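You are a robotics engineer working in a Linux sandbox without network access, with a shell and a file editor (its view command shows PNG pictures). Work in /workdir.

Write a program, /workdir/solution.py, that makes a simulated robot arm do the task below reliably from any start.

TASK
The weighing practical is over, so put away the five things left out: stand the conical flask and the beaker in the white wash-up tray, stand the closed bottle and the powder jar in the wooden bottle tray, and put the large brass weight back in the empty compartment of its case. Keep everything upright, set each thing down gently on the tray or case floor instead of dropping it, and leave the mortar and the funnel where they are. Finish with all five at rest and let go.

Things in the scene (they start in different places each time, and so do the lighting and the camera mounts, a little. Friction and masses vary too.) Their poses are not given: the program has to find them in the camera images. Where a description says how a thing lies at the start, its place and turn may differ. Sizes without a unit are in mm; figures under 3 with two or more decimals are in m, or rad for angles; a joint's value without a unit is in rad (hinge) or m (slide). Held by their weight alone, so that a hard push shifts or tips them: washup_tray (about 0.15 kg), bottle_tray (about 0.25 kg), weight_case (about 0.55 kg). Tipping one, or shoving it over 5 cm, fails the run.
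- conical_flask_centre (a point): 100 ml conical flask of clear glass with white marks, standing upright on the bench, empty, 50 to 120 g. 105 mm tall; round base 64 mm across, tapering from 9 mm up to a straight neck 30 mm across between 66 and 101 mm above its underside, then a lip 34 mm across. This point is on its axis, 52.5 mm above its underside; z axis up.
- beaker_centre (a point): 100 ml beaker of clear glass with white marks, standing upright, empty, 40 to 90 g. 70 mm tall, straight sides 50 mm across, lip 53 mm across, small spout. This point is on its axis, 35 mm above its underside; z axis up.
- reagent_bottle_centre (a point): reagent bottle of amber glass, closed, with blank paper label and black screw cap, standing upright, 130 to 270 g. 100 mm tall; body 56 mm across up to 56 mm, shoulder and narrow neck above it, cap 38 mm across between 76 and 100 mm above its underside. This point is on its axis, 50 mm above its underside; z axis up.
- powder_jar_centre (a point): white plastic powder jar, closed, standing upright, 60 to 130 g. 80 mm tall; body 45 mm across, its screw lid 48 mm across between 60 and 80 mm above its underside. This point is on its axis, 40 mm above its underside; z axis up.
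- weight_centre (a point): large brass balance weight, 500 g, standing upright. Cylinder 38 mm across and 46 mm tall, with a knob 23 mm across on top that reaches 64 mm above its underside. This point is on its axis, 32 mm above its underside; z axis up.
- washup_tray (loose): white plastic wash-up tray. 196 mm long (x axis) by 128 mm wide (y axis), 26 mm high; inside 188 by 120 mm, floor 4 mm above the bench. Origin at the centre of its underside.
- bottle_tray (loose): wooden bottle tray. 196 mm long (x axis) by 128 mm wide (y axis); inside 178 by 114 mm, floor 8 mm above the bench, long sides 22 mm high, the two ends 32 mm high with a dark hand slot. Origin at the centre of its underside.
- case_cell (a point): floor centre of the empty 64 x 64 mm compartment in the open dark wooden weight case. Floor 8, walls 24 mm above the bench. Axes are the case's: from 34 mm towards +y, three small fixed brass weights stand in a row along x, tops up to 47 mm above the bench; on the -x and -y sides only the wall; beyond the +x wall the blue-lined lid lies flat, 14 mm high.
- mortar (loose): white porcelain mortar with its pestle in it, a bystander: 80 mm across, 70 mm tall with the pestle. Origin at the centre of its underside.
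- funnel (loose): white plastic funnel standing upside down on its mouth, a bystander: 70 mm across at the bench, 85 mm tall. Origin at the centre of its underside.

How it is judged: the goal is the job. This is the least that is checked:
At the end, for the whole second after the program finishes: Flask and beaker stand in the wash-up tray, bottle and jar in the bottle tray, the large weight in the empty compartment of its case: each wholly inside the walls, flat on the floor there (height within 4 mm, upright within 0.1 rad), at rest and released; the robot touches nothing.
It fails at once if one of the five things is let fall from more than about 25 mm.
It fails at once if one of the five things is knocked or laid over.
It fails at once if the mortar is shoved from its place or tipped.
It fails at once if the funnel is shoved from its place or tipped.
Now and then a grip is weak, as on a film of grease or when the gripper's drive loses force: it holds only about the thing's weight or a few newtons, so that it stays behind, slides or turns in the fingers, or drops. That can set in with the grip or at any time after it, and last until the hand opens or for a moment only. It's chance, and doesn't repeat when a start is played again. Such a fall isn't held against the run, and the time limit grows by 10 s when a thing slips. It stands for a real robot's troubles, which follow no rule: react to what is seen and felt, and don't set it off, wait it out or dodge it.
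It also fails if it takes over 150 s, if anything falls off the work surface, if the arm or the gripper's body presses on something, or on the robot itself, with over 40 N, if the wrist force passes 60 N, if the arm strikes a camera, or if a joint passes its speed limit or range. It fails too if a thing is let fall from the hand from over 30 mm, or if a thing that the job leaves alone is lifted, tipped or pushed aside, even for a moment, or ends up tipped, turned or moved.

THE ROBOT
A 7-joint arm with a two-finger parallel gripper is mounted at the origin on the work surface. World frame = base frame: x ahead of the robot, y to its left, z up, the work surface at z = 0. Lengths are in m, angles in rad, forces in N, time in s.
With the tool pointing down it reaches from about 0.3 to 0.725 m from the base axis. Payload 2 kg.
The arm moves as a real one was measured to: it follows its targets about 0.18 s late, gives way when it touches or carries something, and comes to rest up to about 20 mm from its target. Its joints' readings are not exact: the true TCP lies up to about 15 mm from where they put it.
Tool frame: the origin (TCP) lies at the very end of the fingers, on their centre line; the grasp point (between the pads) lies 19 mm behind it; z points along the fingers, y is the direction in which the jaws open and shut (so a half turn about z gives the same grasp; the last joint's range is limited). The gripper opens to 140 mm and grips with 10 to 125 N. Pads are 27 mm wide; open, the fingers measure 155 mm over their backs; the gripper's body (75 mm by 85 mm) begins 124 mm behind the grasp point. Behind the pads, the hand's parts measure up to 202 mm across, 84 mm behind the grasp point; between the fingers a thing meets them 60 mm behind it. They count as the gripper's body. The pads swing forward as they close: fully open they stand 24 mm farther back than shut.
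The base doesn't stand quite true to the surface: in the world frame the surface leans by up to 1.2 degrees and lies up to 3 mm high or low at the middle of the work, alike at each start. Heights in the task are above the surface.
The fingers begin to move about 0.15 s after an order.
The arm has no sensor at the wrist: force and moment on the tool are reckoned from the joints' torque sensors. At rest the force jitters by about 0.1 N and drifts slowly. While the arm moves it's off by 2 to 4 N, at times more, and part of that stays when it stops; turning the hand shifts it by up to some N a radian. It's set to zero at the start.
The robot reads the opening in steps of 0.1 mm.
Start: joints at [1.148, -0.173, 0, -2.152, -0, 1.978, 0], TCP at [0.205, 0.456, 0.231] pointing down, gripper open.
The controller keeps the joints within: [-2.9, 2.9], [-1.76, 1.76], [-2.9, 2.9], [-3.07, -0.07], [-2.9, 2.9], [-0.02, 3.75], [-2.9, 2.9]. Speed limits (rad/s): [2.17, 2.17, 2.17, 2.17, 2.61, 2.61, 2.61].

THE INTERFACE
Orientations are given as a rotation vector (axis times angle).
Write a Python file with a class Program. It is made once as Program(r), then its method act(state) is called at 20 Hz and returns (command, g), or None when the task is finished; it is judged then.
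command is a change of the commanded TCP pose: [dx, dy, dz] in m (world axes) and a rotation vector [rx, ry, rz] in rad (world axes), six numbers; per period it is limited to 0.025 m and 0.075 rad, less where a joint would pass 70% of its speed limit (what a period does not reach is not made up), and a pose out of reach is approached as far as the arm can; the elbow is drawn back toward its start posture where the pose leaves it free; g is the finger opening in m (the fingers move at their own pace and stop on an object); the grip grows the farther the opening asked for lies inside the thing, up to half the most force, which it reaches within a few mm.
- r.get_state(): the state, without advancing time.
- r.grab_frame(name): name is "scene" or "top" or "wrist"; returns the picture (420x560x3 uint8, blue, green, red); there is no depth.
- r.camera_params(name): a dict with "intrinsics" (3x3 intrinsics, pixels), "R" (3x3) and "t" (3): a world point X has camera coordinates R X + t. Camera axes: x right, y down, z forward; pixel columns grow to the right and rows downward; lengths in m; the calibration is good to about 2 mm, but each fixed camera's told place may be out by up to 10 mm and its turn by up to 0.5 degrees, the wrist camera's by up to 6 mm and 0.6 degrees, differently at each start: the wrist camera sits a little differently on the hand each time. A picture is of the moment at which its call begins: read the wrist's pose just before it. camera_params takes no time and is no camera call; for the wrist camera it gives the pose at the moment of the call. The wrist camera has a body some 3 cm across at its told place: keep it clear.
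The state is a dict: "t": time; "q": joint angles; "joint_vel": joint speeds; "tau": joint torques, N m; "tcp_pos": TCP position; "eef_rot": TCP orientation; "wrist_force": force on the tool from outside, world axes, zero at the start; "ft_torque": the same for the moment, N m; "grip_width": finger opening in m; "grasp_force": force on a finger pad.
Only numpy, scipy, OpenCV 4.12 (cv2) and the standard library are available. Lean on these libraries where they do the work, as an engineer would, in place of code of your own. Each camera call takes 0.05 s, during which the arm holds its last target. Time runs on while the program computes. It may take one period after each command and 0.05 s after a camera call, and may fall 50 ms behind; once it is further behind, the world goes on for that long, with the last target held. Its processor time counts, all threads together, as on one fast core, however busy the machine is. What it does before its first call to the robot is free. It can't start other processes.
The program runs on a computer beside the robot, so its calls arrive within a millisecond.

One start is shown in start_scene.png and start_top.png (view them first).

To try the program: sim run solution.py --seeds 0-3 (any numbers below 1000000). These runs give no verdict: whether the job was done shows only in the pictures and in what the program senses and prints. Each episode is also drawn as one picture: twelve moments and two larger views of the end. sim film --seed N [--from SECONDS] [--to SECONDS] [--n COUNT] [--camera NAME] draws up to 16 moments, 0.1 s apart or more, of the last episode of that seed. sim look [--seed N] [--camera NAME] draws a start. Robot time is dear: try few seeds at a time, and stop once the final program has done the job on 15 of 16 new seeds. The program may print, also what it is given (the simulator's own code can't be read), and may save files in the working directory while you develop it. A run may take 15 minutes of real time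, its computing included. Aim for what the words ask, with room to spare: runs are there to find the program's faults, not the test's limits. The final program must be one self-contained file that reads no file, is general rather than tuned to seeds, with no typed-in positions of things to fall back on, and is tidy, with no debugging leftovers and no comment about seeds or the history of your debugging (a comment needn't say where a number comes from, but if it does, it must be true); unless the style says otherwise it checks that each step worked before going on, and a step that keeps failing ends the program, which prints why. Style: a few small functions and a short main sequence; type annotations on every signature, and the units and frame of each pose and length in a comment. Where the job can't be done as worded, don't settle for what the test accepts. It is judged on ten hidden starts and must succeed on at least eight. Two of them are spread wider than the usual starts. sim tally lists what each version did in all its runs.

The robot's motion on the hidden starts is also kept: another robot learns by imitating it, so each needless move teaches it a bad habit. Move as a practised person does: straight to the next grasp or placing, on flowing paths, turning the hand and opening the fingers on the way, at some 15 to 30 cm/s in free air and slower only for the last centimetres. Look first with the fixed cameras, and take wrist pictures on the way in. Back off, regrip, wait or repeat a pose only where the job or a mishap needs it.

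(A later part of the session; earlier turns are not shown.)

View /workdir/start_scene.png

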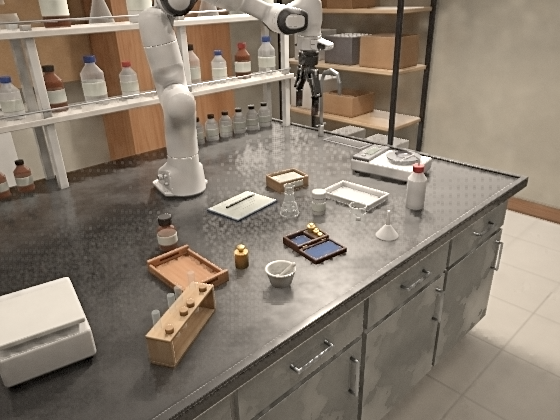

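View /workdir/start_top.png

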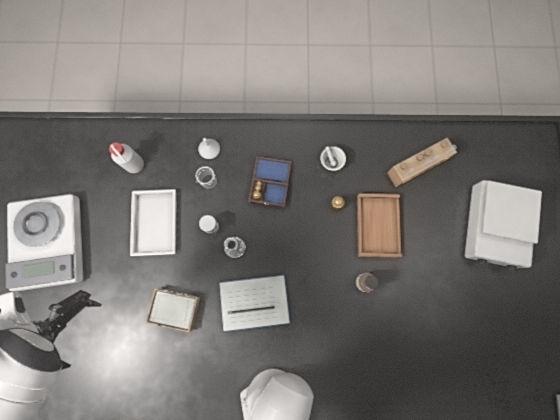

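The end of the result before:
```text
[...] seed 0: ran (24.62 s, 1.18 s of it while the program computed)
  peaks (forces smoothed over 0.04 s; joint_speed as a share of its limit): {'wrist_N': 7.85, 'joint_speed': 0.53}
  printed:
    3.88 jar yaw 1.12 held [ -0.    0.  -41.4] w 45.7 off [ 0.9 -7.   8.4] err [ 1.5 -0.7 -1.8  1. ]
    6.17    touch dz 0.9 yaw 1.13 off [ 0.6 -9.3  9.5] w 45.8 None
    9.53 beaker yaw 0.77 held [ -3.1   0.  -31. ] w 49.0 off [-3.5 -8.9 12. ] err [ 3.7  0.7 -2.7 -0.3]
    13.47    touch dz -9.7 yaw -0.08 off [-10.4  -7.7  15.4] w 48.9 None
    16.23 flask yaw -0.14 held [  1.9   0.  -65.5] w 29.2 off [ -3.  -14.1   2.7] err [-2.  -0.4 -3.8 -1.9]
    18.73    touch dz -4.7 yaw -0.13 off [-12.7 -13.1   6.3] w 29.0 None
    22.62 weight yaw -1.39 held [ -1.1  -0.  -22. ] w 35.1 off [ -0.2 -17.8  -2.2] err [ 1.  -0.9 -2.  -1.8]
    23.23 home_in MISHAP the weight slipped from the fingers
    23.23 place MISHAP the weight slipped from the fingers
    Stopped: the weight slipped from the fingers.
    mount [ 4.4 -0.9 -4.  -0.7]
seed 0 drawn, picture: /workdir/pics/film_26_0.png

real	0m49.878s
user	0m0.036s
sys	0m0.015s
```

View /workdir/pics/film_26_0.png

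```bash
cd /workdir; cat > show.py <<'E'
from solution import *
import pickle,sys
np.set_printoptions(precision=1,suppress=True,linewidth=200)
L=pickle.load(open('data/r%s.pkl'%sys.argv[1],'rb'))
if sys.argv[2]=='st':
    for st,c,tr,g,m,goal in L['st']:
        if float(sys.argv[3])<=st['t']<=float(sys.argv[4]): print('%.2f'%st['t'],m*1e3,'trim',tr*1e3,'togo',(goal[:3]-m[:3])*1e3,'F',st['wrist_force'],'g %.1f w %.1f f %.1f'%(g*1e3,st['grip_width']*1e3,st['grasp_force']))
else:
    a,b=(float(sys.argv[3]),float(sys.argv[4])) if len(sys.argv)>3 else (0,999)
    ims=[]
    for t,n,im,K,R,tt,hid,p0,p1,ok,k,dt,ap,c in L['fr']:
        if not a<=t<=b: continue
        print('%.2f'%t,n,ok,k,p1*1e3,'d',(p1-p0)*1e3,'hand',(ap[:3]-p1[:3])*1e3,'%.0fms'%(dt*1e3))
        v=View(im,K,R,tt,hid);u=v.trace(edges_of(n,p1,v.eye),p1)[0];ce=(u.min(0)+u.max(0))/2;h=60 if n in ROUNDS else 130;s=150/h
        im=im.copy();im[cv2.morphologyEx(hid,cv2.MORPH_GRADIENT,np.ones((2,2)))>0]=(0,0,255)
        o=cv2.warpAffine(im,np.array([[s,0,150-s*ce[0]],[0,s,150-s*ce[1]]]),(300,300),flags=cv2.INTER_CUBIC)
        for x in np.rint((u-ce)*s+150).astype(int): cv2.circle(o,tuple(x),1,(0,255,0) if ok else (255,0,255),-1)
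        cv2.putText(o,'%.2f'%t,(3,14),0,.5,(0,255,255));ims.append(o)
    ims=ims[:36]
    while len(ims)%6: ims.append(ims[0]*0)
    cv2.imwrite('m.png',np.vstack([np.hstack(ims[i:i+6]) for i in range(0,len(ims),6)]))
E
python3 show.py 0 fr; python3 show.py 0 st 2.8 7;python3 show.py 0 st 12 13.8; python3 show.py 0 st 22 24
```

View /workdir/m.png

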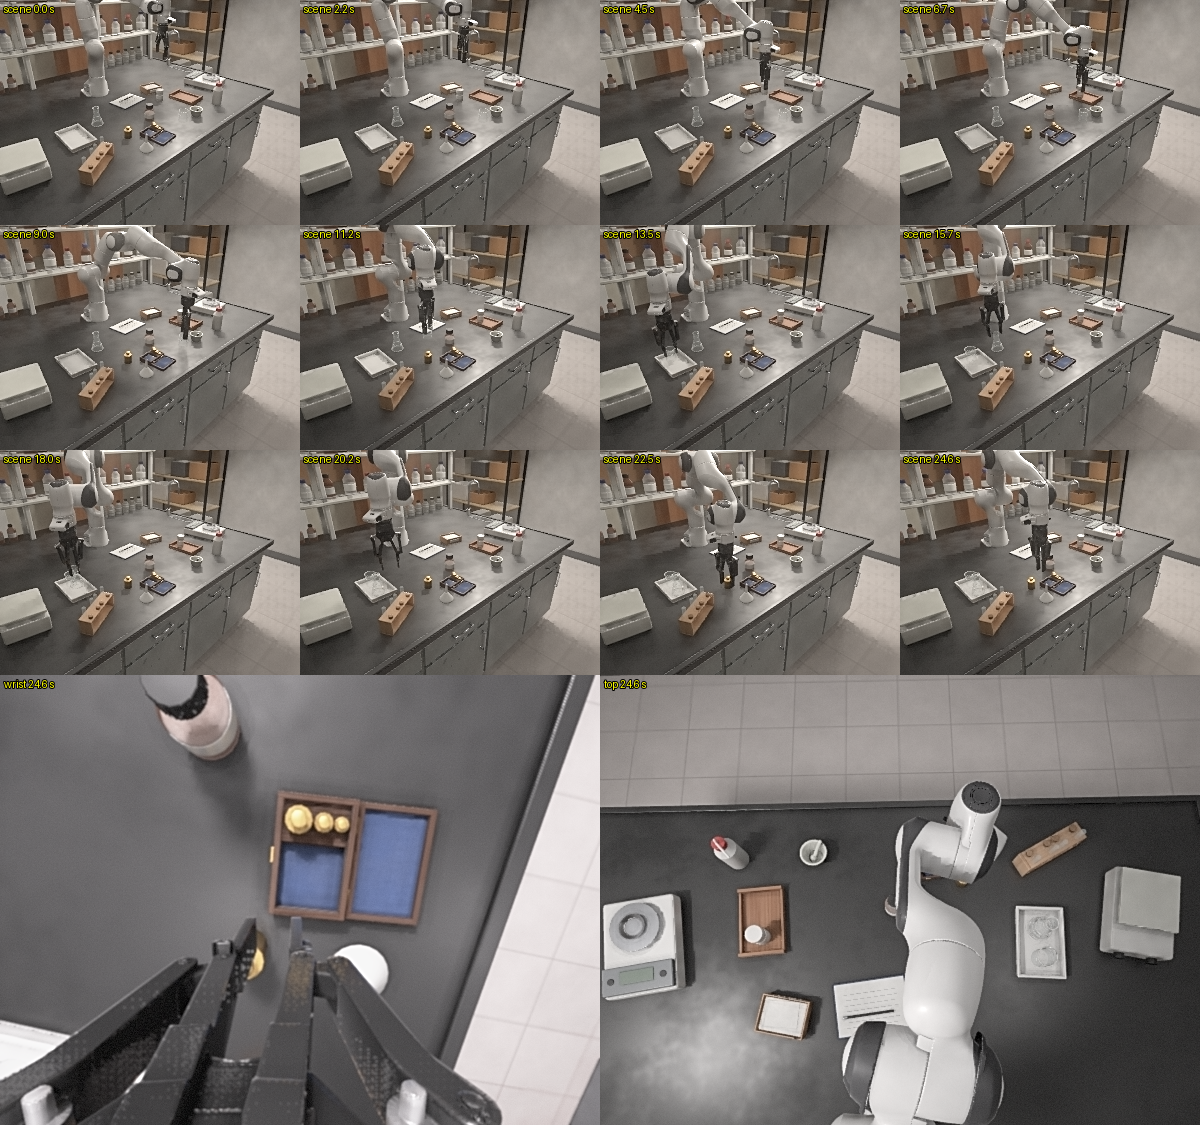

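```text
1.73 jar True 1 [410.8 223.3   5.3  -0. ] d [ 1.3 -9.3  5.3 -0. ] hand [-204.2  230.4  222.8] 7ms
1.98 jar True 2 [410.5 223.9   6.3  -0. ] d [-0.3  0.6  0.9 -0. ] hand [-176.7  205.4  218.9] 4ms
2.23 jar True 3 [410.4 225.2   7.5  -0. ] d [-0.   1.3  1.2  0. ] hand [-121.7  141.5  220. ] 4ms
2.48 jar True 4 [410.4 225.6   8.4  -0. ] d [-0.   0.5  0.9 -0. ] hand [-79.5  83.9 204.3] 7ms
4.88 bottle_tray True 1 [521.9 374.1   7.9  54.2] d [  1.8  -2.4  -0.5 -20.3] hand [-67.  -38.3 114.2] 20ms
5.12 bottle_tray True 2 [519.8 374.2   9.5  49.4] d [-2.1  0.1  1.6 -4.8] hand [-46.7  -2.   90.9] 12ms
7.67 beaker True 1 [698.3 108.8  11.2   0. ] d [-3.4 -0.1  1.7  0. ] hand [-151.1  163.4  108.9] 8ms
7.92 beaker True 2 [698.  109.1  11.6  -0. ] d [-0.2  0.3  0.4 -0. ] hand [-105.   113.   107.6] 8ms
8.18 beaker True 3 [697.6 109.3  12.   -0. ] d [-0.4  0.2  0.4 -0. ] hand [-63.1  66.7 105.1] 8ms
11.18 washup_tray True 1 [ 430.6 -430.9   13.   -83.8] d [-3.2  5.7  1.  -8.9] hand [108.1 270.2 121.3] 8ms
11.43 washup_tray True 2 [ 430.5 -431.    14.8  -93.6] d [-0.  -0.1  1.8 -9.7] hand [ 75.8 213.9 122.2] 11ms
11.68 washup_tray True 3 [ 431.3 -433.3   15.6  -93. ] d [ 0.7 -2.3  0.7  0.5] hand [ 39.3 160.9 119.5] 8ms
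11.93 washup_tray True 4 [ 426.8 -435.4   15.4  -91.2] d [-4.5 -2.1 -0.1  1.8] hand [  6.3 104.4 114.4] 8ms
13.68 flask False 0 [ 372.3 -266.5   15.4    0. ] d [0. 0. 0. 0.] hand [  12.  -166.2   25.1] 16ms
13.93 flask False 0 [ 372.3 -266.5   15.4    0. ] d [0. 0. 0. 0.] hand [  13.6 -164.3   24.4] 16ms
14.18 flask False 0 [ 372.3 -266.5   15.4    0. ] d [0. 0. 0. 0.] hand [  15.8 -168.9   41.4] 11ms
14.43 flask True 1 [ 380.1 -272.7    2.3    0.1] d [  7.7  -6.1 -13.1   0.1] hand [   8.9 -155.9  114. ] 8ms
14.68 flask True 2 [ 379.8 -272.9    2.7    0.1] d [-0.3 -0.3  0.4  0. ] hand [   9.4 -110.3  159.7] 8ms
16.23 washup_tray True 1 [ 428.  -436.7    3.3  -83.4] d [-6.2  5.1  0.7 -8.4] hand [-50.2 163.4  64.8] 12ms
16.48 washup_tray True 2 [ 428.  -436.7    3.4  -83.9] d [-0.  -0.   0.1 -0.5] hand [-49.3 162.7  65.6] 8ms
16.73 washup_tray True 3 [ 427.7 -439.7    4.4  -81.2] d [-0.3 -3.   0.9  2.7] hand [-43.6 159.5  87.6] 11ms
16.98 washup_tray True 4 [ 424.7 -441.9    4.9  -84. ] d [-3.  -2.2  0.5 -2.7] hand [-21.8 126.8 148.8] 12ms
17.23 washup_tray True 5 [ 420.9 -442.6    5.   -84.2] d [-3.7 -0.7  0.2 -0.2] hand [  4.9  67.  178.2] 8ms
17.48 washup_tray True 6 [ 424.5 -440.8    6.3  -81.4] d [3.6 1.8 1.3 2.7] hand [ 28.5   9.9 156.1] 8ms
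19.62 weight True 1 [ 601.  -239.6    1.9    0. ] d [  9.7 -10.8  -4.4   0. ] hand [-128.7 -206.9  131.5] 4ms
19.88 weight True 2 [ 601.8 -239.     1.2    0. ] d [ 0.8  0.6 -0.7 -0. ] hand [-125.  -195.5  146.4] 4ms
20.12 weight True 3 [ 603.1 -237.1   -0.4    0. ] d [ 1.3  1.9 -1.5 -0. ] hand [-100.2 -162.8  141.3] 8ms
20.38 weight True 4 [ 603.9 -235.3   -1.5   -0. ] d [ 0.8  1.8 -1.1 -0. ] hand [ -71.9 -123.5  139.7] 8ms
20.62 weight True 5 [ 604.2 -234.2   -2.1   -0. ] d [ 0.3  1.2 -0.6  0. ] hand [-49.8 -87.3 139.5] 8ms
20.88 weight True 6 [ 603.8 -233.5   -2.2    0. ] d [-0.3  0.7 -0.   0. ] hand [-33.  -45.3 124.6] 8ms
22.62 case True 1 [ 671.6 -138.3    1.1   88.7] d [  2.4   4.7   3.3 -12.2] hand [-66.8 -96.1  18.7] 28ms
22.88 case True 2 [ 671.8 -138.3    1.4   88.7] d [0.2 0.  0.3 0.1] hand [-67.  -95.5  18.5] 23ms
23.12 case True 3 [ 671.8 -138.4    1.8   87.7] d [-0.  -0.1  0.3 -1. ] hand [-58.6 -88.4  41. ] 12ms
2.83 [ 383.8  243.8  140.1 1120.5   14.1   -3.2] trim [  0.1  -0.1  -2.   18.1  -2.7 -11.8] togo [ 26.6 -18.2 -88.6] F [-0.5 -0.6  0.1] g 76.0 w 76.0 f 0.0
2.88 [ 390.9  235.6  130.3 1119.9    9.8   -3.2] trim [  0.9   0.4  -2.   17.9  -3.4 -11.3] togo [ 19.5 -10.  -78.7] F [ 0.1 -0.9 -1.2] g 76.0 w 76.0 f 0.0
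2.92 [ 396.8  228.9  121.8 1119.6    4.2   -3. ] trim [  1.6   1.1  -1.9  17.6  -3.1 -10.9] togo [ 13.6  -3.2 -70.2] F [ 1.2 -0.7 -1.4] g 76.0 w 76.0 f 0.0
2.98 [ 401.3  224.1  114.6 1119.6   -1.5   -3.2] trim [  2.    2.   -1.6  17.2  -1.9 -10.5] togo [  9.1   1.6 -63. ] F [ 1.3  0.1 -0.6] g 76.0 w 76.0 f 0.0
3.02 [ 404.5  221.2  108.6 1120.3   -6.5   -3.7] trim [  2.3   3.   -1.1  16.7  -0.3 -10.1] togo [  5.9   4.4 -57. ] F [ 0.8 -0.1 -1.1] g 76.0 w 76.0 f 0.0
3.08 [ 406.8  219.9  103.4 1121.4  -10.3   -4.8] trim [ 2.5  3.8 -0.7 16.   1.6 -9.4] togo [  3.6   5.7 -51.8] F [ 1.8  0.4 -1. ] g 76.0 w 76.0 f 0.0
3.12 [ 408.5  219.7   98.8 1122.8  -13.1   -6.3] trim [ 2.5  4.5 -0.4 15.   3.6 -8.4] togo [  1.9   5.9 -47.2] F [ 1.2  0.1 -1.2] g 76.0 w 76.0 f 0.0
3.17 [ 409.8  220.6   94.5 1123.7  -14.    -7.5] trim [ 2.4  4.9 -0.3 14.   5.4 -7.3] togo [  0.6   5.  -42.9] F [ 0.8 -0.2 -0.6] g 76.0 w 76.0 f 0.0
3.23 [ 410.6  222.2   90.1 1124.4  -13.3   -8.1] trim [ 2.2  5.1 -0.4 12.9  6.9 -6.1] togo [ -0.3   3.4 -38.6] F [ 0.8 -0.5  0.5] g 76.0 w 76.0 f 0.0
3.27 [ 411.1  223.9   85.5 1124.8  -11.7   -8.2] trim [ 2.1  5.  -0.7 11.9  8.  -5.1] togo [ -0.7   1.7 -34. ] F [0.4 0.3 0.9] g 76.0 w 76.0 f 0.0
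3.33 [ 411.3  225.4   80.6 1124.9   -9.9   -7.9] trim [ 1.9  4.8 -1.1 10.9  8.9 -4.2] togo [ -0.9   0.2 -29. ] F [0.1 0.2 0.5] g 76.0 w 76.0 f 0.0
3.38 [ 411.2  226.5   75.2 1124.7   -8.1   -7.1] trim [ 1.8  4.5 -1.5  9.9  9.6 -3.5] togo [ -0.8  -0.9 -23.7] F [-0.4 -0.1  0.5] g 76.0 w 76.0 f 0.0
3.42 [ 411.   227.1   69.7 1124.2   -6.9   -5.8] trim [ 1.8  4.2 -1.8  9.1 10.2 -3. ] togo [ -0.6  -1.5 -18.2] F [-0.7  0.1  0. ] g 76.0 w 76.0 f 0.0
3.48 [ 410.8  227.2   64.3 1123.6   -6.5   -4.2] trim [ 1.8  4.  -1.9  8.3 10.9 -2.7] togo [ -0.4  -1.5 -12.8] F [-1.3  0.9  0.6] g 76.0 w 76.0 f 0.0
3.52 [ 410.5  226.7   59.4 1122.8   -6.9   -2.4] trim [ 1.8  3.9 -1.9  7.7 11.8 -2.7] togo [-0.1 -1.1 -7.8] F [-1.2  1.4 -0.1] g 76.0 w 76.0 f 0.0
3.58 [ 410.4  226.1   55.2 1122.    -7.7   -0.5] trim [ 1.9  4.  -1.7  7.2 12.8 -2.9] togo [ 0.  -0.4 -3.7] F [-1.7  1.3 -0.6] g 36.0 w 76.0 f 0.0
3.62 [ 410.3  225.3   52.1 1121.1   -8.6    1.2] trim [ 1.9  4.2 -1.4  6.8 14.  -3.3] togo [ 0.1  0.3 -0.6] F [-1.3  0.5 -1.2] g 36.0 w 76.0 f 0.0
3.67 [ 410.4  224.7   50.2 1120.2   -9.2    2.4] trim [ 1.9  4.4 -1.   6.5 15.3 -3.8] togo [-0.   0.9  1.4] F [-1.2  1.  -1. ] g 36.0 w 76.0 f 0.0
3.73 [ 410.7  224.4   49.2 1119.3   -9.     2.9] trim [ 1.8  4.6 -0.6  6.3 16.4 -4.3] togo [-0.3  1.2  2.4] F [-1.3  0.7 -1.1] g 36.0 w 76.0 f 0.0
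3.77 [ 410.9  224.3   49.  1118.6   -8.3    2.9] trim [ 1.7  4.8 -0.2  6.1 17.3 -4.6] togo [-0.5  1.3  2.6] F [-1.2  0.7 -1. ] g 36.0 w 66.1 f 0.0
3.83 [ 411.2  224.4   49.1 1118.    -7.1    2.5] trim [ 1.5  4.9  0.   6.  18.  -4.8] togo [-0.8  1.2  2.5] F [-2.8  1.4  0.6] g 36.0 w 53.7 f 0.9
3.88 [ 411.9  224.9   49.8 1117.5   -5.2    1. ] trim [ 1.3  4.9  0.1  6.  18.3 -4.8] togo [ 61.9 148.1  58. ] F [ 0.9  1.7 -0.4] g 36.0 w 45.7 f 61.8
3.92 [ 412.5  225.4   50.5 1117.1   -3.2   -0.8] trim [ 0.9  4.8  0.2  6.  18.4 -4.4] togo [ 61.3 147.6  57.3] F [-1.2  0.6 -1.4] g 36.0 w 45.7 f 61.8
3.98 [ 412.4  225.4   50.4 1116.8   -2.9   -0.3] trim [ 0.7  4.8  0.3  6.  18.6 -4.3] togo [ 61.4 147.6  57.4] F [-1.2  0.4 -2. ] g 36.0 w 45.7 f 61.8
4.03 [ 412.1  225.4   50.3 1116.8   -2.9    0.1] trim [ 0.5  4.8  0.5  6.  18.9 -4.4] togo [ 61.7 147.6  57.5] F [-1.3  0.7 -2. ] g 36.0 w 45.7 f 61.8
4.08 [ 412.   225.5   50.2 1116.9   -2.9    0.1] trim [ 0.3  4.9  0.8  5.9 19.3 -4.4] togo [ 61.8 147.6  57.6] F [-1.4  0.7 -2. ] g 36.0 w 45.7 f 61.8
4.12 [ 412.   225.6   50.3 1117.2   -2.9   -0. ] trim [ 0.2  4.9  1.3  5.8 19.7 -4.5] togo [ 61.8 147.4  57.5] F [-1.3  0.5 -2.3] g 36.0 w 45.7 f 61.8
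4.17 [ 412.2  226.    50.8 1117.5   -2.2   -0.8] trim [-0.   4.8  2.2  5.7 19.9 -4.3] togo [ 61.6 147.1  57. ] F [-1.3  0.6 -3. ] g 36.0 w 45.7 f 61.8
4.22 [ 412.9  227.    52.5 1118.3    0.1   -3.6] trim [-0.3  4.7  3.5  5.4 19.6 -3.5] togo [ 60.9 146.   55.3] F [-0.6  0.1 -3.6] g 36.0 w 45.7 f 61.8
4.28 [ 413.8  228.8   56.  1119.9    2.8   -5.9] trim [-0.7  4.6  5.1  4.8 18.9 -2.4] togo [ 59.9 144.3  51.8] F [-0.5 -0.3 -4.3] g 36.0 w 45.7 f 61.8
4.33 [ 414.8  231.2   61.7 1122.6    4.8   -6.5] trim [-1.   4.4  6.9  3.8 17.9 -1.4] togo [ 59.  141.8  46.1] F [-1.6 -0.6 -5.3] g 36.0 w 45.7 f 61.8
4.38 [ 416.2  234.9   69.6 1126.9    6.8   -6.7] trim [-1.2  4.4  8.4  2.1 16.8 -0.5] togo [ 57.6 138.1  38.2] F [-1.7 -1.1 -4.7] g 36.0 w 45.7 f 61.8
4.42 [ 418.6  240.2   79.  1130.5    8.9   -8.1] trim [-1.4  4.4  9.5 -0.  15.4  0.5] togo [ 55.2 132.9  28.8] F [-1.4 -0.8 -3.9] g 36.0 w 45.7 f 61.8
4.47 [ 421.8  247.    89.2 1132.8   11.2  -10.9] trim [-1.7  4.6  9.9 -2.2 13.7  2.2] togo [ 52.  126.1  18.6] F [-0.6 -1.1 -2. ] g 36.0 w 45.7 f 61.9
4.53 [ 425.7  255.5   99.  1133.7   14.3  -14.8] trim [-1.9  4.8  9.4 -4.1 11.6  4.5] togo [ 48.1 117.5   8.7] F [-0.6 -1.5 -0.6] g 36.0 w 45.7 f 61.9
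4.58 [ 429.6  265.4  108.1 1133.7   18.   -18.9] trim [-2.   5.1  8.2 -5.7  9.   7.4] togo [ 44.2 107.7  -0.3] F [-0.8 -1.  -1. ] g 36.0 w 45.7 f 61.9
4.62 [ 433.5  276.1  115.6 1133.3   21.3  -22.5] trim [-1.9  5.6  6.2 -7.   5.9 10.7] togo [40.3 96.9 -7.8] F [-1.8 -1.3  0.1] g 36.0 w 45.7 f 61.9
4.67 [ 437.5  287.6  121.  1132.7   23.4  -24.6] trim [-1.5  6.1  3.8 -8.1  2.7 14.1] togo [ 36.3  85.5 -13.2] F [-1.9 -0.4 -0.3] g 36.0 w 45.7 f 61.9
4.72 [ 441.7  299.6  124.3 1132.1   24.   -25.1] trim [-1.1  6.7  1.3 -9.1 -0.4 17.2] togo [ 32.1  73.5 -16.5] F [-1.5 -0.4  0.3] g 36.0 w 45.7 f 61.9
4.78 [ 446.   311.8  125.4 1131.8   23.   -24. ] trim [-0.5  7.3 -1.  -9.9 -3.1 20. ] togo [ 27.8  61.2 -17.6] F [-1.2 -1.3 -0.1] g 36.0 w 45.7 f 61.9
4.83 [ 450.4  324.   124.6 1131.7   20.6  -21.6] trim [  0.1   7.8  -2.9 -10.7  -5.2  22.2] togo [ 23.4  49.  -16.8] F [-1.1 -0.2 -0.5] g 36.0 w 45.7 f 61.9
4.88 [ 459.3  346.6  118.4 1131.7   12.9  -14.4] trim [  0.7   7.9  -3.9 -11.6  -6.4  23.7] togo [ 16.2  25.  -10.6] F [-1.2 -0.  -0.9] g 36.0 w 45.7 f 61.9
4.97 [ 463.5  356.   113.8 1131.9    8.4  -10.4] trim [  1.1   7.8  -4.1 -12.4  -7.   24.6] togo [12.  15.6 -6. ] F [-1.2  1.3 -2.2] g 36.0 w 45.7 f 61.9
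5.03 [ 467.2  363.4  108.9 1132.1    4.2   -6.9] trim [  1.2   7.5  -3.6 -13.1  -7.   25. ] togo [ 8.3  8.2 -1.1] F [-1.2  1.4 -1.7] g 36.0 w 45.7 f 61.9
5.08 [ 470.4  368.7  104.3 1132.     0.    -3.4] trim [  1.1   7.1  -2.5 -13.8  -6.4  25. ] togo [5.1 2.9 3.5] F [-0.5  0.4 -1.5] g 36.0 w 45.7 f 61.9
5.12 [ 475.5  374.2   97.5 1131.1   -6.9    1.9] trim [  0.5   6.5  -0.5 -14.3  -4.8  24.3] togo [-2.1 -2.3 10.2] F [-1.1  0.8 -2. ] g 36.0 w 45.7 f 61.9
5.22 [ 477.3  375.2   96.  1130.7   -9.1    3.4] trim [ -0.1   6.    1.5 -14.7  -3.2  23.5] togo [ -3.9  -3.3 -55.1] F [-1.2 -0.3 -1.1] g 36.0 w 45.7 f 61.9
5.28 [ 478.4  375.7   95.5 1130.3  -10.4    4.3] trim [ -0.7   5.6   3.2 -15.1  -1.7  22.8] togo [ -5.   -3.8 -54.6] F [-1.4 -0.5 -1.4] g 36.0 w 45.7 f 61.9
5.33 [ 479.   375.8   96.1 1129.9  -10.7    4.7] trim [ -1.2   5.1   4.5 -15.4  -0.3  22.2] togo [ -5.6  -3.9 -55.2] F [-1.4 -0.3 -1.9] g 36.0 w 45.7 f 61.9
5.38 [ 479.6  375.8   97.2 1129.3  -10.5    4.6] trim [ -1.8   4.6   5.6 -15.6   0.9  21.7] togo [ -6.2  -3.9 -56.3] F [-1.6 -0.1 -1.2] g 36.0 w 45.7 f 61.9
5.42 [ 480.2  375.9   98.3 1128.7   -9.9    3.9] trim [ -2.5   4.1   6.4 -15.7   2.   21.3] togo [ -6.8  -4.  -57.5] F [-1.4 -0.5 -1.3] g 36.0 w 45.7 f 61.9
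5.47 [ 480.6  375.9   99.3 1128.    -8.9    3.1] trim [ -3.3   3.6   7.  -15.7   2.8  21.1] togo [ -7.3  -4.  -58.4] F [-1.6 -0.6 -1.4] g 36.0 w 45.7 f 61.9
5.53 [ 481.   375.9   99.9 1127.5   -8.1    2.4] trim [ -4.2   3.1   7.4 -15.7   3.7  21. ] togo [ -7.6  -4.  -59. ] F [-1.2 -0.8 -1.3] g 36.0 w 45.7 f 61.9
5.58 [ 481.   375.8  100.  1127.    -7.7    2.5] trim [ -5.1   2.6   7.5 -15.6   4.5  20.7] togo [ -7.6  -3.9 -59.1] F [-0.7 -0.2 -1.4] g 36.0 w 45.7 f 61.9
5.62 [ 480.2  375.2   99.2 1126.4   -8.5    4.3] trim [ -5.9   2.3   7.3 -15.5   5.6  20. ] togo [ -6.9  -3.3 -58.3] F [-0.6  0.2 -0.8] g 36.0 w 45.7 f 61.9
5.67 [ 478.5  374.    97.3 1126.   -10.4    8. ] trim [ -6.3   2.2   6.8 -15.3   7.1  18.5] togo [ -5.1  -2.1 -56.5] F [ 0.3 -0.  -0.2] g 36.0 w 45.7 f 61.9
5.72 [ 476.   372.5   94.5 1125.6  -12.9   12.6] trim [ -6.3   2.3   6.  -15.1   9.1  16.3] togo [ -2.6  -0.6 -53.6] F [ 0.7 -0.6 -0.2] g 36.0 w 45.7 f 61.9
5.78 [ 473.8  371.1   90.8 1125.3  -13.9   15.4] trim [ -6.    2.7   5.1 -14.8  11.   13.9] togo [ -0.4   0.8 -50. ] F [-0.2  0.1 -0.2] g 36.0 w 45.7 f 61.9
5.83 [ 472.   370.1   86.6 1125.2  -13.9   16.4] trim [ -5.5   3.1   4.1 -14.6  12.7  11.6] togo [  1.4   1.8 -45.7] F [-0.5  0.4 -0.8] g 36.0 w 45.7 f 61.9
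5.88 [ 470.6  369.3   81.8 1125.1  -13.2   16.2] trim [ -4.9   3.5   3.3 -14.4  14.2   9.7] togo [  2.8   2.6 -40.9] F [ 0.2  0.4 -0.9] g 36.0 w 45.7 f 61.9
5.92 [ 469.5  368.7   76.9 1125.3  -12.2   15.3] trim [ -4.3   4.    2.6 -14.2  15.5   8. ] togo [  3.8   3.2 -36.1] F [ 0.1 -0.2 -1.1] g 36.0 w 45.7 f 61.9
5.97 [ 468.9  368.4   72.2 1125.4  -11.3   14.2] trim [ -3.7   4.4   2.6 -14.   16.7   6.6] togo [  4.5   3.5 -31.3] F [-0.2 -0.3 -0.8] g 36.0 w 45.7 f 61.9
6.03 [ 468.6  368.3   68.  1125.5  -10.4   13. ] trim [ -3.    4.9   2.6 -13.9  17.8   5.2] togo [  4.8   3.6 -27.1] F [-0.5  0.7 -1.5] g 36.0 w 45.7 f 61.9
6.08 [ 468.5  368.3   64.4 1125.7   -9.5   11.8] trim [ -2.5   5.3   2.6 -13.7  18.8   4. ] togo [  4.8   3.6 -23.5] F [-0.4  0.9 -1.8] g 36.0 w 45.7 f 61.9
6.12 [ 468.8  368.5   61.6 1125.7   -8.6   10.6] trim [ -1.9   5.7   2.6 -13.6  19.7   2.9] togo [  4.6   3.4 -20.7] F [-0.4  0.9 -2.3] g 36.0 w 45.7 f 61.9
6.17 [ 469.2  368.9   59.7 1125.7   -7.5    9.4] trim [ -1.5   6.    2.6 -13.4  20.5   1.9] togo [0. 0. 0.] F [-5.7 -2.6 18.9] g 63.7 w 45.8 f 64.2
6.22 [ 470.   369.8   60.  1125.7   -5.1    7. ] trim [ -1.2   6.1   2.2 -13.3  20.8   1.4] togo [-0.8 -0.9 -0.2] F [-0.2  0.3 -1.8] g 63.7 w 45.7 f 61.9
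6.28 [ 470.6  370.4   59.9 1125.8   -3.3    5.3] trim [ -1.1   6.1   1.7 -13.2  20.9   1. ] togo [-1.4 -1.5 -0.1] F [-0.2  0.5 -1.6] g 63.7 w 45.7 f 62.0
6.33 [ 470.9  370.6   59.8 1125.7   -2.4    4.5] trim [ -1.    6.1   1.3 -13.   21.    0.7] togo [-1.7 -1.8 -0.1] F [-0.6  0.1  0.2] g 63.7 w 45.7 f 62.0
6.38 [ 471.   370.8   59.7 1125.6   -1.7    4. ] trim [ -1.1   6.    1.1 -13.   21.1   0.3] togo [ 230.7 -261.8   52.4] F [-0.   0.5 -1.1] g 63.7 w 55.7 f 0.0
6.42 [ 471.2  370.8   59.5 1125.4   -0.9    3.4] trim [ -1.3   5.7   1.  -12.9  21.1  -0.1] togo [ 230.5 -261.9   52.6] F [-0.3  0.3 -1. ] g 63.7 w 63.3 f 0.0
6.47 [ 471.3  370.9   59.2 1125.3   -0.2    2.9] trim [ -1.6   5.5   1.2 -12.9  21.   -0.4] togo [ 230.4 -261.9   52.9] F [-0.2  0.8 -0.6] g 63.7 w 63.6 f 0.0
6.53 [ 471.3  370.9   59.  1125.1    0.3    2.7] trim [ -2.    5.2   1.5 -12.8  20.9  -0.7] togo [ 230.4 -261.9   53.2] F [-0.2  0.4 -1. ] g 63.7 w 63.6 f 0.0
6.58 [ 471.2  370.8   58.8 1124.9    0.5    2.9] trim [ -2.2   4.9   1.9 -12.7  20.8  -1.1] togo [ 230.5 -261.9   53.3] F [-0.3  0.4 -1.2] g 63.7 w 63.6 f 0.0
6.62 [ 471.3  370.9   59.  1124.9    0.9    2.8] trim [ -2.5   4.7   2.3 -12.6  20.7  -1.4] togo [ 230.4 -261.9   53.1] F [-0.5  0.4 -1.4] g 63.7 w 63.6 f 0.0
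6.67 [ 471.6  371.2   60.  1124.9    2.2    1.6] trim [ -2.8   4.4   3.1 -12.5  20.3  -1.5] togo [ 230.1 -262.3   52.1] F [-0.3  0.9 -2.1] g 63.7 w 63.6 f 0.0
6.72 [ 472.4  372.    62.5 1124.9    5.1   -1.4] trim [ -3.3   3.9   4.1 -12.3  19.3  -1. ] togo [ 229.3 -263.1   49.6] F [ 0.3  1.  -3.1] g 63.7 w 63.6 f 0.0
6.78 [ 473.5  373.1   66.9 1124.9    9.4   -5.8] trim [ -3.9   3.3   5.4 -12.3  17.6   0.4] togo [ 228.2 -264.2   45.3] F [-0.5  1.1 -3.3] g 63.7 w 63.6 f 0.0
6.83 [ 473.8  373.7   73.1 1125.    12.5   -8.3] trim [ -4.6   2.5   6.8 -12.2  15.5   1.9] togo [ 227.8 -264.8   39. ] F [-0.5  1.1 -3.4] g 63.7 w 63.6 f 0.0
6.88 [ 473.6  374.    81.3 1125.1   14.6   -9. ] trim [ -5.1   1.9   8.1 -12.1  13.3   3.2] togo [ 228.1 -265.1   30.8] F [-0.9  1.8 -2.9] g 63.7 w 63.6 f 0.0
6.92 [ 473.   374.1   90.7 1125.1   16.3   -9. ] trim [ -5.5   1.2   9.  -12.1  11.1   4.3] togo [ 228.7 -265.2   21.4] F [-0.7  1.7 -1.3] g 63.7 w 63.6 f 0.0
6.97 [ 472.4  374.1  100.5 1124.8   17.9   -8.9] trim [ -5.8   0.6   9.4 -12.    8.8   5.3] togo [ 229.3 -265.2   11.6] F [-1.1  1.3 -0.3] g 63.7 w 63.6 f 0.0
12.03 [ 416.6 -357.   121.7   30.6  -11.4   -5.7] trim [  1.4  -0.    0.7  11.   -7.4 -12.2] togo [-36.2 -74.2 -24.7] F [ 5.1 -6.7 -1.3] g 41.0 w 48.9 f 61.9
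12.07 [ 408.4 -368.3  116.3   15.1  -12.    -3.9] trim [  2.7  -0.6  -0.2   9.6  -5.7 -11.9] togo [-28.  -62.9 -84. ] F [ 5.4 -4.7 -1. ] g 41.0 w 48.9 f 61.9
12.12 [ 401.  -378.3  110.9   -2.4  -10.4   -2.7] trim [  4.   -1.4  -0.7   8.6  -4.6 -11.8] togo [-20.6 -52.9 -78.5] F [ 5.9 -4.3 -0.9] g 41.0 w 48.9 f 61.9
12.18 [ 394.1 -388.1  105.7  -19.8   -7.9   -1.5] trim [  5.3  -2.2  -0.7   8.1  -4.  -11.8] togo [-13.8 -43.  -73.3] F [ 4.9 -4.7 -2.5] g 41.0 w 48.9 f 61.9
12.22 [ 387.9 -397.8  101.3  -35.5   -5.5    0.3] trim [  6.7  -3.   -0.5   7.7  -3.9 -12.1] togo [ -7.5 -33.4 -68.9] F [ 4.7 -4.5 -1.7] g 41.0 w 48.9 f 61.9
12.28 [ 382.6 -406.8   97.8  -48.9   -3.5    2.1] trim [  7.9  -3.6  -0.1   7.4  -3.9 -12.7] togo [ -2.3 -24.4 -65.4] F [ 3.1 -4.2 -1.4] g 41.0 w 48.9 f 61.9
12.32 [ 378.6 -414.7   95.1  -59.9   -2.4    3.6] trim [  9.   -4.2   0.2   6.8  -3.8 -13.3] togo [  1.8 -16.4 -62.7] F [ 3.5 -4.1 -0.9] g 41.0 w 48.9 f 61.9
12.38 [ 375.9 -421.4   93.   -68.4   -2.2    4.5] trim [  9.9  -4.4   0.5   6.5  -3.6 -14. ] togo [  4.5  -9.8 -60.6] F [ 3.5 -5.   0.3] g 41.0 w 48.9 f 61.9
12.43 [ 374.6 -426.4   91.   -74.3   -2.7    4.6] trim [ 10.7  -4.4   0.7   6.5  -3.1 -14.6] togo [  5.7  -4.7 -58.6] F [ 3.6 -5.6 -0.6] g 41.0 w 48.9 f 61.9
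12.47 [ 374.9 -429.7   88.7  -77.9   -3.4    4. ] trim [ 11.3  -4.1   0.7   6.6  -2.6 -15. ] togo [  5.5  -1.5 -56.3] F [ 4.2 -5.6  0.4] g 41.0 w 48.9 f 61.9
12.53 [ 376.2 -431.2   85.7  -79.9   -3.9    2.9] trim [ 11.5  -3.9   0.6   6.8  -2.  -15.2] togo [  4.2   0.1 -53.3] F [ 4.8 -5.5  0.3] g 41.0 w 48.9 f 61.9
12.57 [ 378.1 -431.5   81.9  -80.3   -4.2    1.9] trim [ 11.5  -3.8   0.3   6.9  -1.4 -15.2] togo [  2.2   0.3 -49.5] F [ 5.2 -5.1  0.7] g 41.0 w 48.9 f 61.9
12.62 [ 380.2 -431.    77.4  -79.6   -3.9    1.4] trim [ 11.2  -3.9   0.    6.7  -1.  -15.3] togo [  0.1  -0.2 -45. ] F [ 5.1 -5.1 -0.2] g 41.0 w 48.9 f 61.9
12.68 [ 382.2 -430.2   72.5  -78.3   -3.2    1.6] trim [ 10.7  -4.2  -0.2   6.3  -0.7 -15.5] togo [ -1.8  -1.  -40.1] F [ 5.3 -5.1 -0.4] g 41.0 w 48.9 f 61.9
12.72 [ 383.7 -429.4   67.5  -77.1   -2.5    2.4] trim [ 10.   -4.6  -0.4   5.7  -0.5 -15.9] togo [ -3.3  -1.7 -35.1] F [ 5.7 -4.7 -0.3] g 41.0 w 48.9 f 61.9
12.78 [ 384.7 -429.    62.6  -76.3   -1.8    3.6] trim [  9.3  -4.9  -0.4   5.1  -0.4 -16.5] togo [ -4.4  -2.2 -30.2] F [ 6.2 -3.9 -0.6] g 41.0 w 48.9 f 61.9
12.82 [ 385.1 -428.9   58.2  -76.    -1.2    5. ] trim [  8.7  -5.2  -0.4   4.5  -0.4 -17.3] togo [ -4.8  -2.3 -25.8] F [ 6.8 -4.4 -0.7] g 41.0 w 48.9 f 61.9
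12.88 [ 385.  -429.1   54.5  -76.3   -0.7    6.4] trim [  8.1  -5.5  -0.4   4.1  -0.4 -18.3] togo [ -4.6  -2.1 -22.1] F [ 6.2 -4.8 -0.5] g 41.0 w 48.9 f 61.9
12.93 [ 384.5 -429.7   51.5  -77.3   -0.3    7.3] trim [  7.7  -5.5  -0.4   3.9  -0.4 -19.4] togo [ -4.2  -1.5 -19.2] F [ 6.3 -5.3 -0.6] g 41.0 w 48.9 f 61.9
12.97 [ 383.9 -430.4   49.4  -78.4    0.1    7.6] trim [  7.4  -5.5  -0.4   3.8  -0.4 -20.3] togo [ -3.5  -0.8 -17. ] F [ 6.5 -5.6 -0.3] g 41.0 w 48.9 f 61.9
13.03 [ 383.3 -431.3   48.   -79.5    0.3    7.1] trim [  7.2  -5.4  -0.4   4.   -0.5 -21.1] togo [ -2.9   0.1 -15.6] F [ 6.3 -5.8 -0.4] g 41.0 w 48.9 f 61.9
13.07 [ 382.8 -432.2   47.   -80.4    0.4    6.1] trim [  7.   -5.1  -0.4   4.1  -0.6 -21.7] togo [ -2.4   1.  -14.7] F [ 6.8 -5.3 -0.2] g 41.0 w 48.9 f 61.9
13.12 [ 382.4 -433.1   46.4  -81.2    0.5    4.8] trim [  6.8  -4.7  -0.4   4.4  -0.6 -22.1] togo [ -2.    1.9 -14. ] F [ 6.3 -5.4  0.1] g 41.0 w 48.9 f 61.9
13.18 [ 382.2 -433.8   45.9  -81.7    0.5    3.3] trim [  6.6  -4.3  -0.4   4.6  -0.7 -22.2] togo [ -1.8   2.6 -13.5] F [ 6.2 -5.2  0.1] g 41.0 w 48.9 f 61.9
13.22 [ 382.1 -434.3   45.3  -82.1    0.5    1.7] trim [  6.4  -3.9  -0.4   4.9  -0.8 -22.2] togo [ -1.7   3.1 -13. ] F [ 6.2 -5.7  0.2] g 41.0 w 48.9 f 61.9
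13.28 [ 382.1 -434.4   44.6  -82.4    0.6    0.2] trim [  6.2  -3.4  -0.4   5.2  -0.8 -22. ] togo [ -1.8   3.2 -12.3] F [ 6.  -6.  -0.2] g 41.0 w 48.9 f 61.9
13.32 [ 382.2 -434.3   43.7  -82.6    0.8   -1.1] trim [  6.   -3.1  -0.4   5.6  -0.9 -21.7] togo [ -1.8   3.1 -11.4] F [ 5.4 -6.3  0.2] g 41.0 w 48.9 f 61.9
13.38 [ 382.3 -433.8   42.6  -82.5    1.2   -2.2] trim [  5.7  -2.8  -0.4   5.8  -1.2 -21.2] togo [ -1.9   2.6 -10.3] F [ 5.5 -6.   0.3] g 41.0 w 48.9 f 61.9
13.43 [ 382.4 -433.1   41.4  -82.1    1.8   -3. ] trim [  5.4  -2.7  -0.4   6.   -1.5 -20.7] togo [-2.1  2.  -9. ] F [ 4.8 -5.7  0.3] g 41.0 w 48.9 f 61.9
13.47 [ 383.  -432.8   40.6  -81.6    1.5   -4.6] trim [  5.1  -2.6  -0.6   6.1  -1.6 -20. ] togo [0. 0. 0.] F [ 3.2 -5.3  5.9] g 67.0 w 48.9 f 62.3
13.53 [ 383.6 -432.9   40.6  -81.3    1.2   -6.3] trim [  4.6  -2.4  -1.    6.2  -1.7 -19. ] togo [-0.7  0.1 -0. ] F [ 3.4 -5.3  6.9] g 67.0 w 48.9 f 62.4
13.57 [ 383.9 -433.    40.6  -81.6    1.3   -7.5] trim [  4.1  -2.2  -1.6   6.3  -1.9 -17.9] togo [-1.   0.2 -0. ] F [ 3.3 -5.5  6.7] g 67.0 w 48.9 f 62.5
13.62 [ 384.1 -433.    40.8  -81.9    1.8   -8.5] trim [  3.7  -2.   -2.1   6.5  -2.1 -16.7] togo [-1.2  0.2 -0.1] F [ 3.8 -6.   3.5] g 67.0 w 48.9 f 62.2
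13.68 [ 384.7 -432.2   40.3  -81.4    3.9   -9.7] trim [  3.4  -2.1  -2.1   6.5  -2.9 -15.2] togo [-12.4 165.7 114.4] F [ 4.1 -6.   0.4] g 67.0 w 58.8 f 0.0
13.78 [ 385.1 -431.7   40.1  -80.9    5.   -10.4] trim [  3.1  -2.4  -2.    6.3  -3.7 -13.7] togo [-12.8 165.2 114.6] F [ 4.6 -5.8  0.3] g 67.0 w 66.9 f 0.0
22.02 [  601.1  -237.6    21.4 -1400.2    -4.8     7. ] trim [ 11.8  -4.1   0.8 -38.8  -7.9 -12.7] togo [2.7 4.1 0.4] F [  0.7 -12.7  -0.3] g 66.0 w 66.0 f 0.0
22.07 [  601.3  -237.6    19.4 -1400.     -4.8     7.1] trim [ 12.1  -3.6   1.3 -37.9  -7.3 -13.6] togo [2.6 4.1 2.5] F [  0.5 -12.6  -0.1] g 66.0 w 66.0 f 0.0
22.12 [  601.5  -237.4    18.5 -1399.7    -4.8     6.8] trim [ 12.3  -3.1   1.8 -37.2  -6.7 -14.4] togo [2.4 3.9 3.3] F [  0.5 -12.8  -0.2] g 66.0 w 66.0 f 0.0
22.18 [  601.8  -237.1    18.5 -1399.2    -4.8     6.2] trim [ 12.5  -2.7   2.1 -36.5  -6.2 -15.1] togo [2.1 3.6 3.3] F [  0.4 -13.    0.8] g 66.0 w 66.0 f 0.0
22.23 [  602.4  -236.9    18.7 -1398.6    -5.      4.8] trim [ 12.6  -2.4   2.4 -35.9  -5.5 -15.4] togo [1.4 3.4 3.2] F [  0.4 -12.6  -0.3] g 66.0 w 66.0 f 0.0
22.27 [  602.9  -236.4    18.7 -1397.9    -4.9     3.9] trim [ 12.7  -2.1   2.8 -35.4  -5.  -15.7] togo [1.  2.9 3.1] F [  0.1 -12.7  -0. ] g 66.0 w 66.0 f 0.0
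22.32 [  603.3  -236.     18.8 -1397.2    -4.8     3.2] trim [ 12.6  -1.8   3.1 -35.   -4.4 -16. ] togo [0.5 2.5 3.1] F [  0.3 -12.7  -0.1] g 26.0 w 66.0 f 0.0
22.38 [  603.6  -235.5    18.8 -1396.6    -4.6     2.7] trim [ 12.6  -1.7   3.5 -34.7  -3.9 -16.2] togo [0.2 2.  3. ] F [  0.5 -12.5  -0. ] g 26.0 w 66.0 f 0.0
22.43 [  603.9  -235.1    18.8 -1396.     -4.4     2.4] trim [ 12.6  -1.5   3.9 -34.4  -3.4 -16.5] togo [-0.   1.6  3. ] F [  0.7 -12.5   0. ] g 26.0 w 66.0 f 0.0
22.48 [  604.   -234.8    18.8 -1395.5    -4.2     2.2] trim [ 12.5  -1.4   4.3 -34.2  -2.9 -16.7] togo [-0.2  1.3  3. ] F [  0.8 -12.6  -0.1] g 26.0 w 66.0 f 0.0
22.52 [  604.1  -234.5    18.9 -1395.2    -4.1     2.1] trim [ 12.5  -1.3   4.6 -33.9  -2.4 -17. ] togo [-0.3  1.1  3. ] F [  0.6 -12.7  -0.4] g 26.0 w 56.1 f 0.0
22.57 [  604.3  -234.4    19.  -1394.9    -4.      1.9] trim [ 12.4  -1.2   4.9 -33.7  -2.  -17.2] togo [-0.4  0.9  2.9] F [  0.5 -12.6  -0.3] g 26.0 w 43.7 f 0.0
22.62 [  605.3  -234.5    20.4 -1394.6    -4.8    -0.9] trim [ 12.1  -1.1   5.  -33.5  -1.2 -16.8] togo [66.5 95.1 71.4] F [  1.5 -12.3  -4.2] g 26.0 w 35.1 f 63.6
22.73 [  604.8  -234.2    19.9 -1394.5    -4.4     0.1] trim [ 12.   -1.    5.3 -33.3  -0.6 -16.8] togo [67.  94.8 72. ] F [  1.3 -13.   -6.1] g 26.0 w 35.1 f 63.5
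22.77 [  604.5  -234.     19.6 -1394.5    -4.1     0.7] trim [ 12.   -1.    5.7 -33.1  -0.1 -17. ] togo [67.3 94.6 72.3] F [  0.8 -12.7  -2.4] g 26.0 w 35.1 f 63.7
22.82 [  604.6  -233.9    19.8 -1394.3    -4.1     0.4] trim [ 11.9  -0.9   6.1 -32.9   0.4 -17.1] togo [67.2 94.5 72.1] F [  1.1 -12.4  -3.8] g 26.0 w 35.1 f 63.6
22.88 [  605.5  -233.5    20.9 -1393.5    -4.4    -1.5] trim [ 11.8  -0.6   7.1 -32.9   1.1 -16.7] togo [66.6 94.2 70.9] F [ -0.  -12.6  -3.1] g 26.0 w 36.9 f 20.7
22.98 [  607.   -233.1    23.6 -1392.4    -5.1    -5.5] trim [ 11.4  -0.3   8.2 -33.1   1.8 -15.6] togo [65.  93.8 68.3] F [  0.2 -13.6  -2.8] g 26.0 w 37.2 f 13.2
23.02 [  609.2  -232.4    27.7 -1390.7    -5.9   -10.6] trim [ 11.    0.3   9.5 -33.6   2.7 -13.5] togo [62.9 93.  64.2] F [ -0.2 -14.8  -3.4] g 26.0 w 37.2 f 12.1
23.07 [  610.9  -230.3    33.8 -1389.2    -4.5   -11.9] trim [ 10.6   0.9  10.9 -34.2   3.2 -11.7] togo [61.1 90.9 58. ] F [ -0.5 -16.1  -3.8] g 26.0 w 37.2 f 10.4
23.12 [  616.7  -221.9    53.9 -1388.2     0.3   -11.5] trim [ 10.3   1.5  11.9 -34.8   2.7 -10. ] togo [55.3 82.4 38. ] F [ -1.1 -15.5  -3. ] g 26.0 w 37.2 f 7.7
23.23 [  621.4  -215.6    66.3 -1387.9     2.    -13.1] trim [ 10.3   1.5  11.9 -34.8   2.7 -10. ] togo [50.6 76.1 25.5] F [ -0.3 -12.7  -0.6] g 26.0 w 26.2 f 0.2
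```

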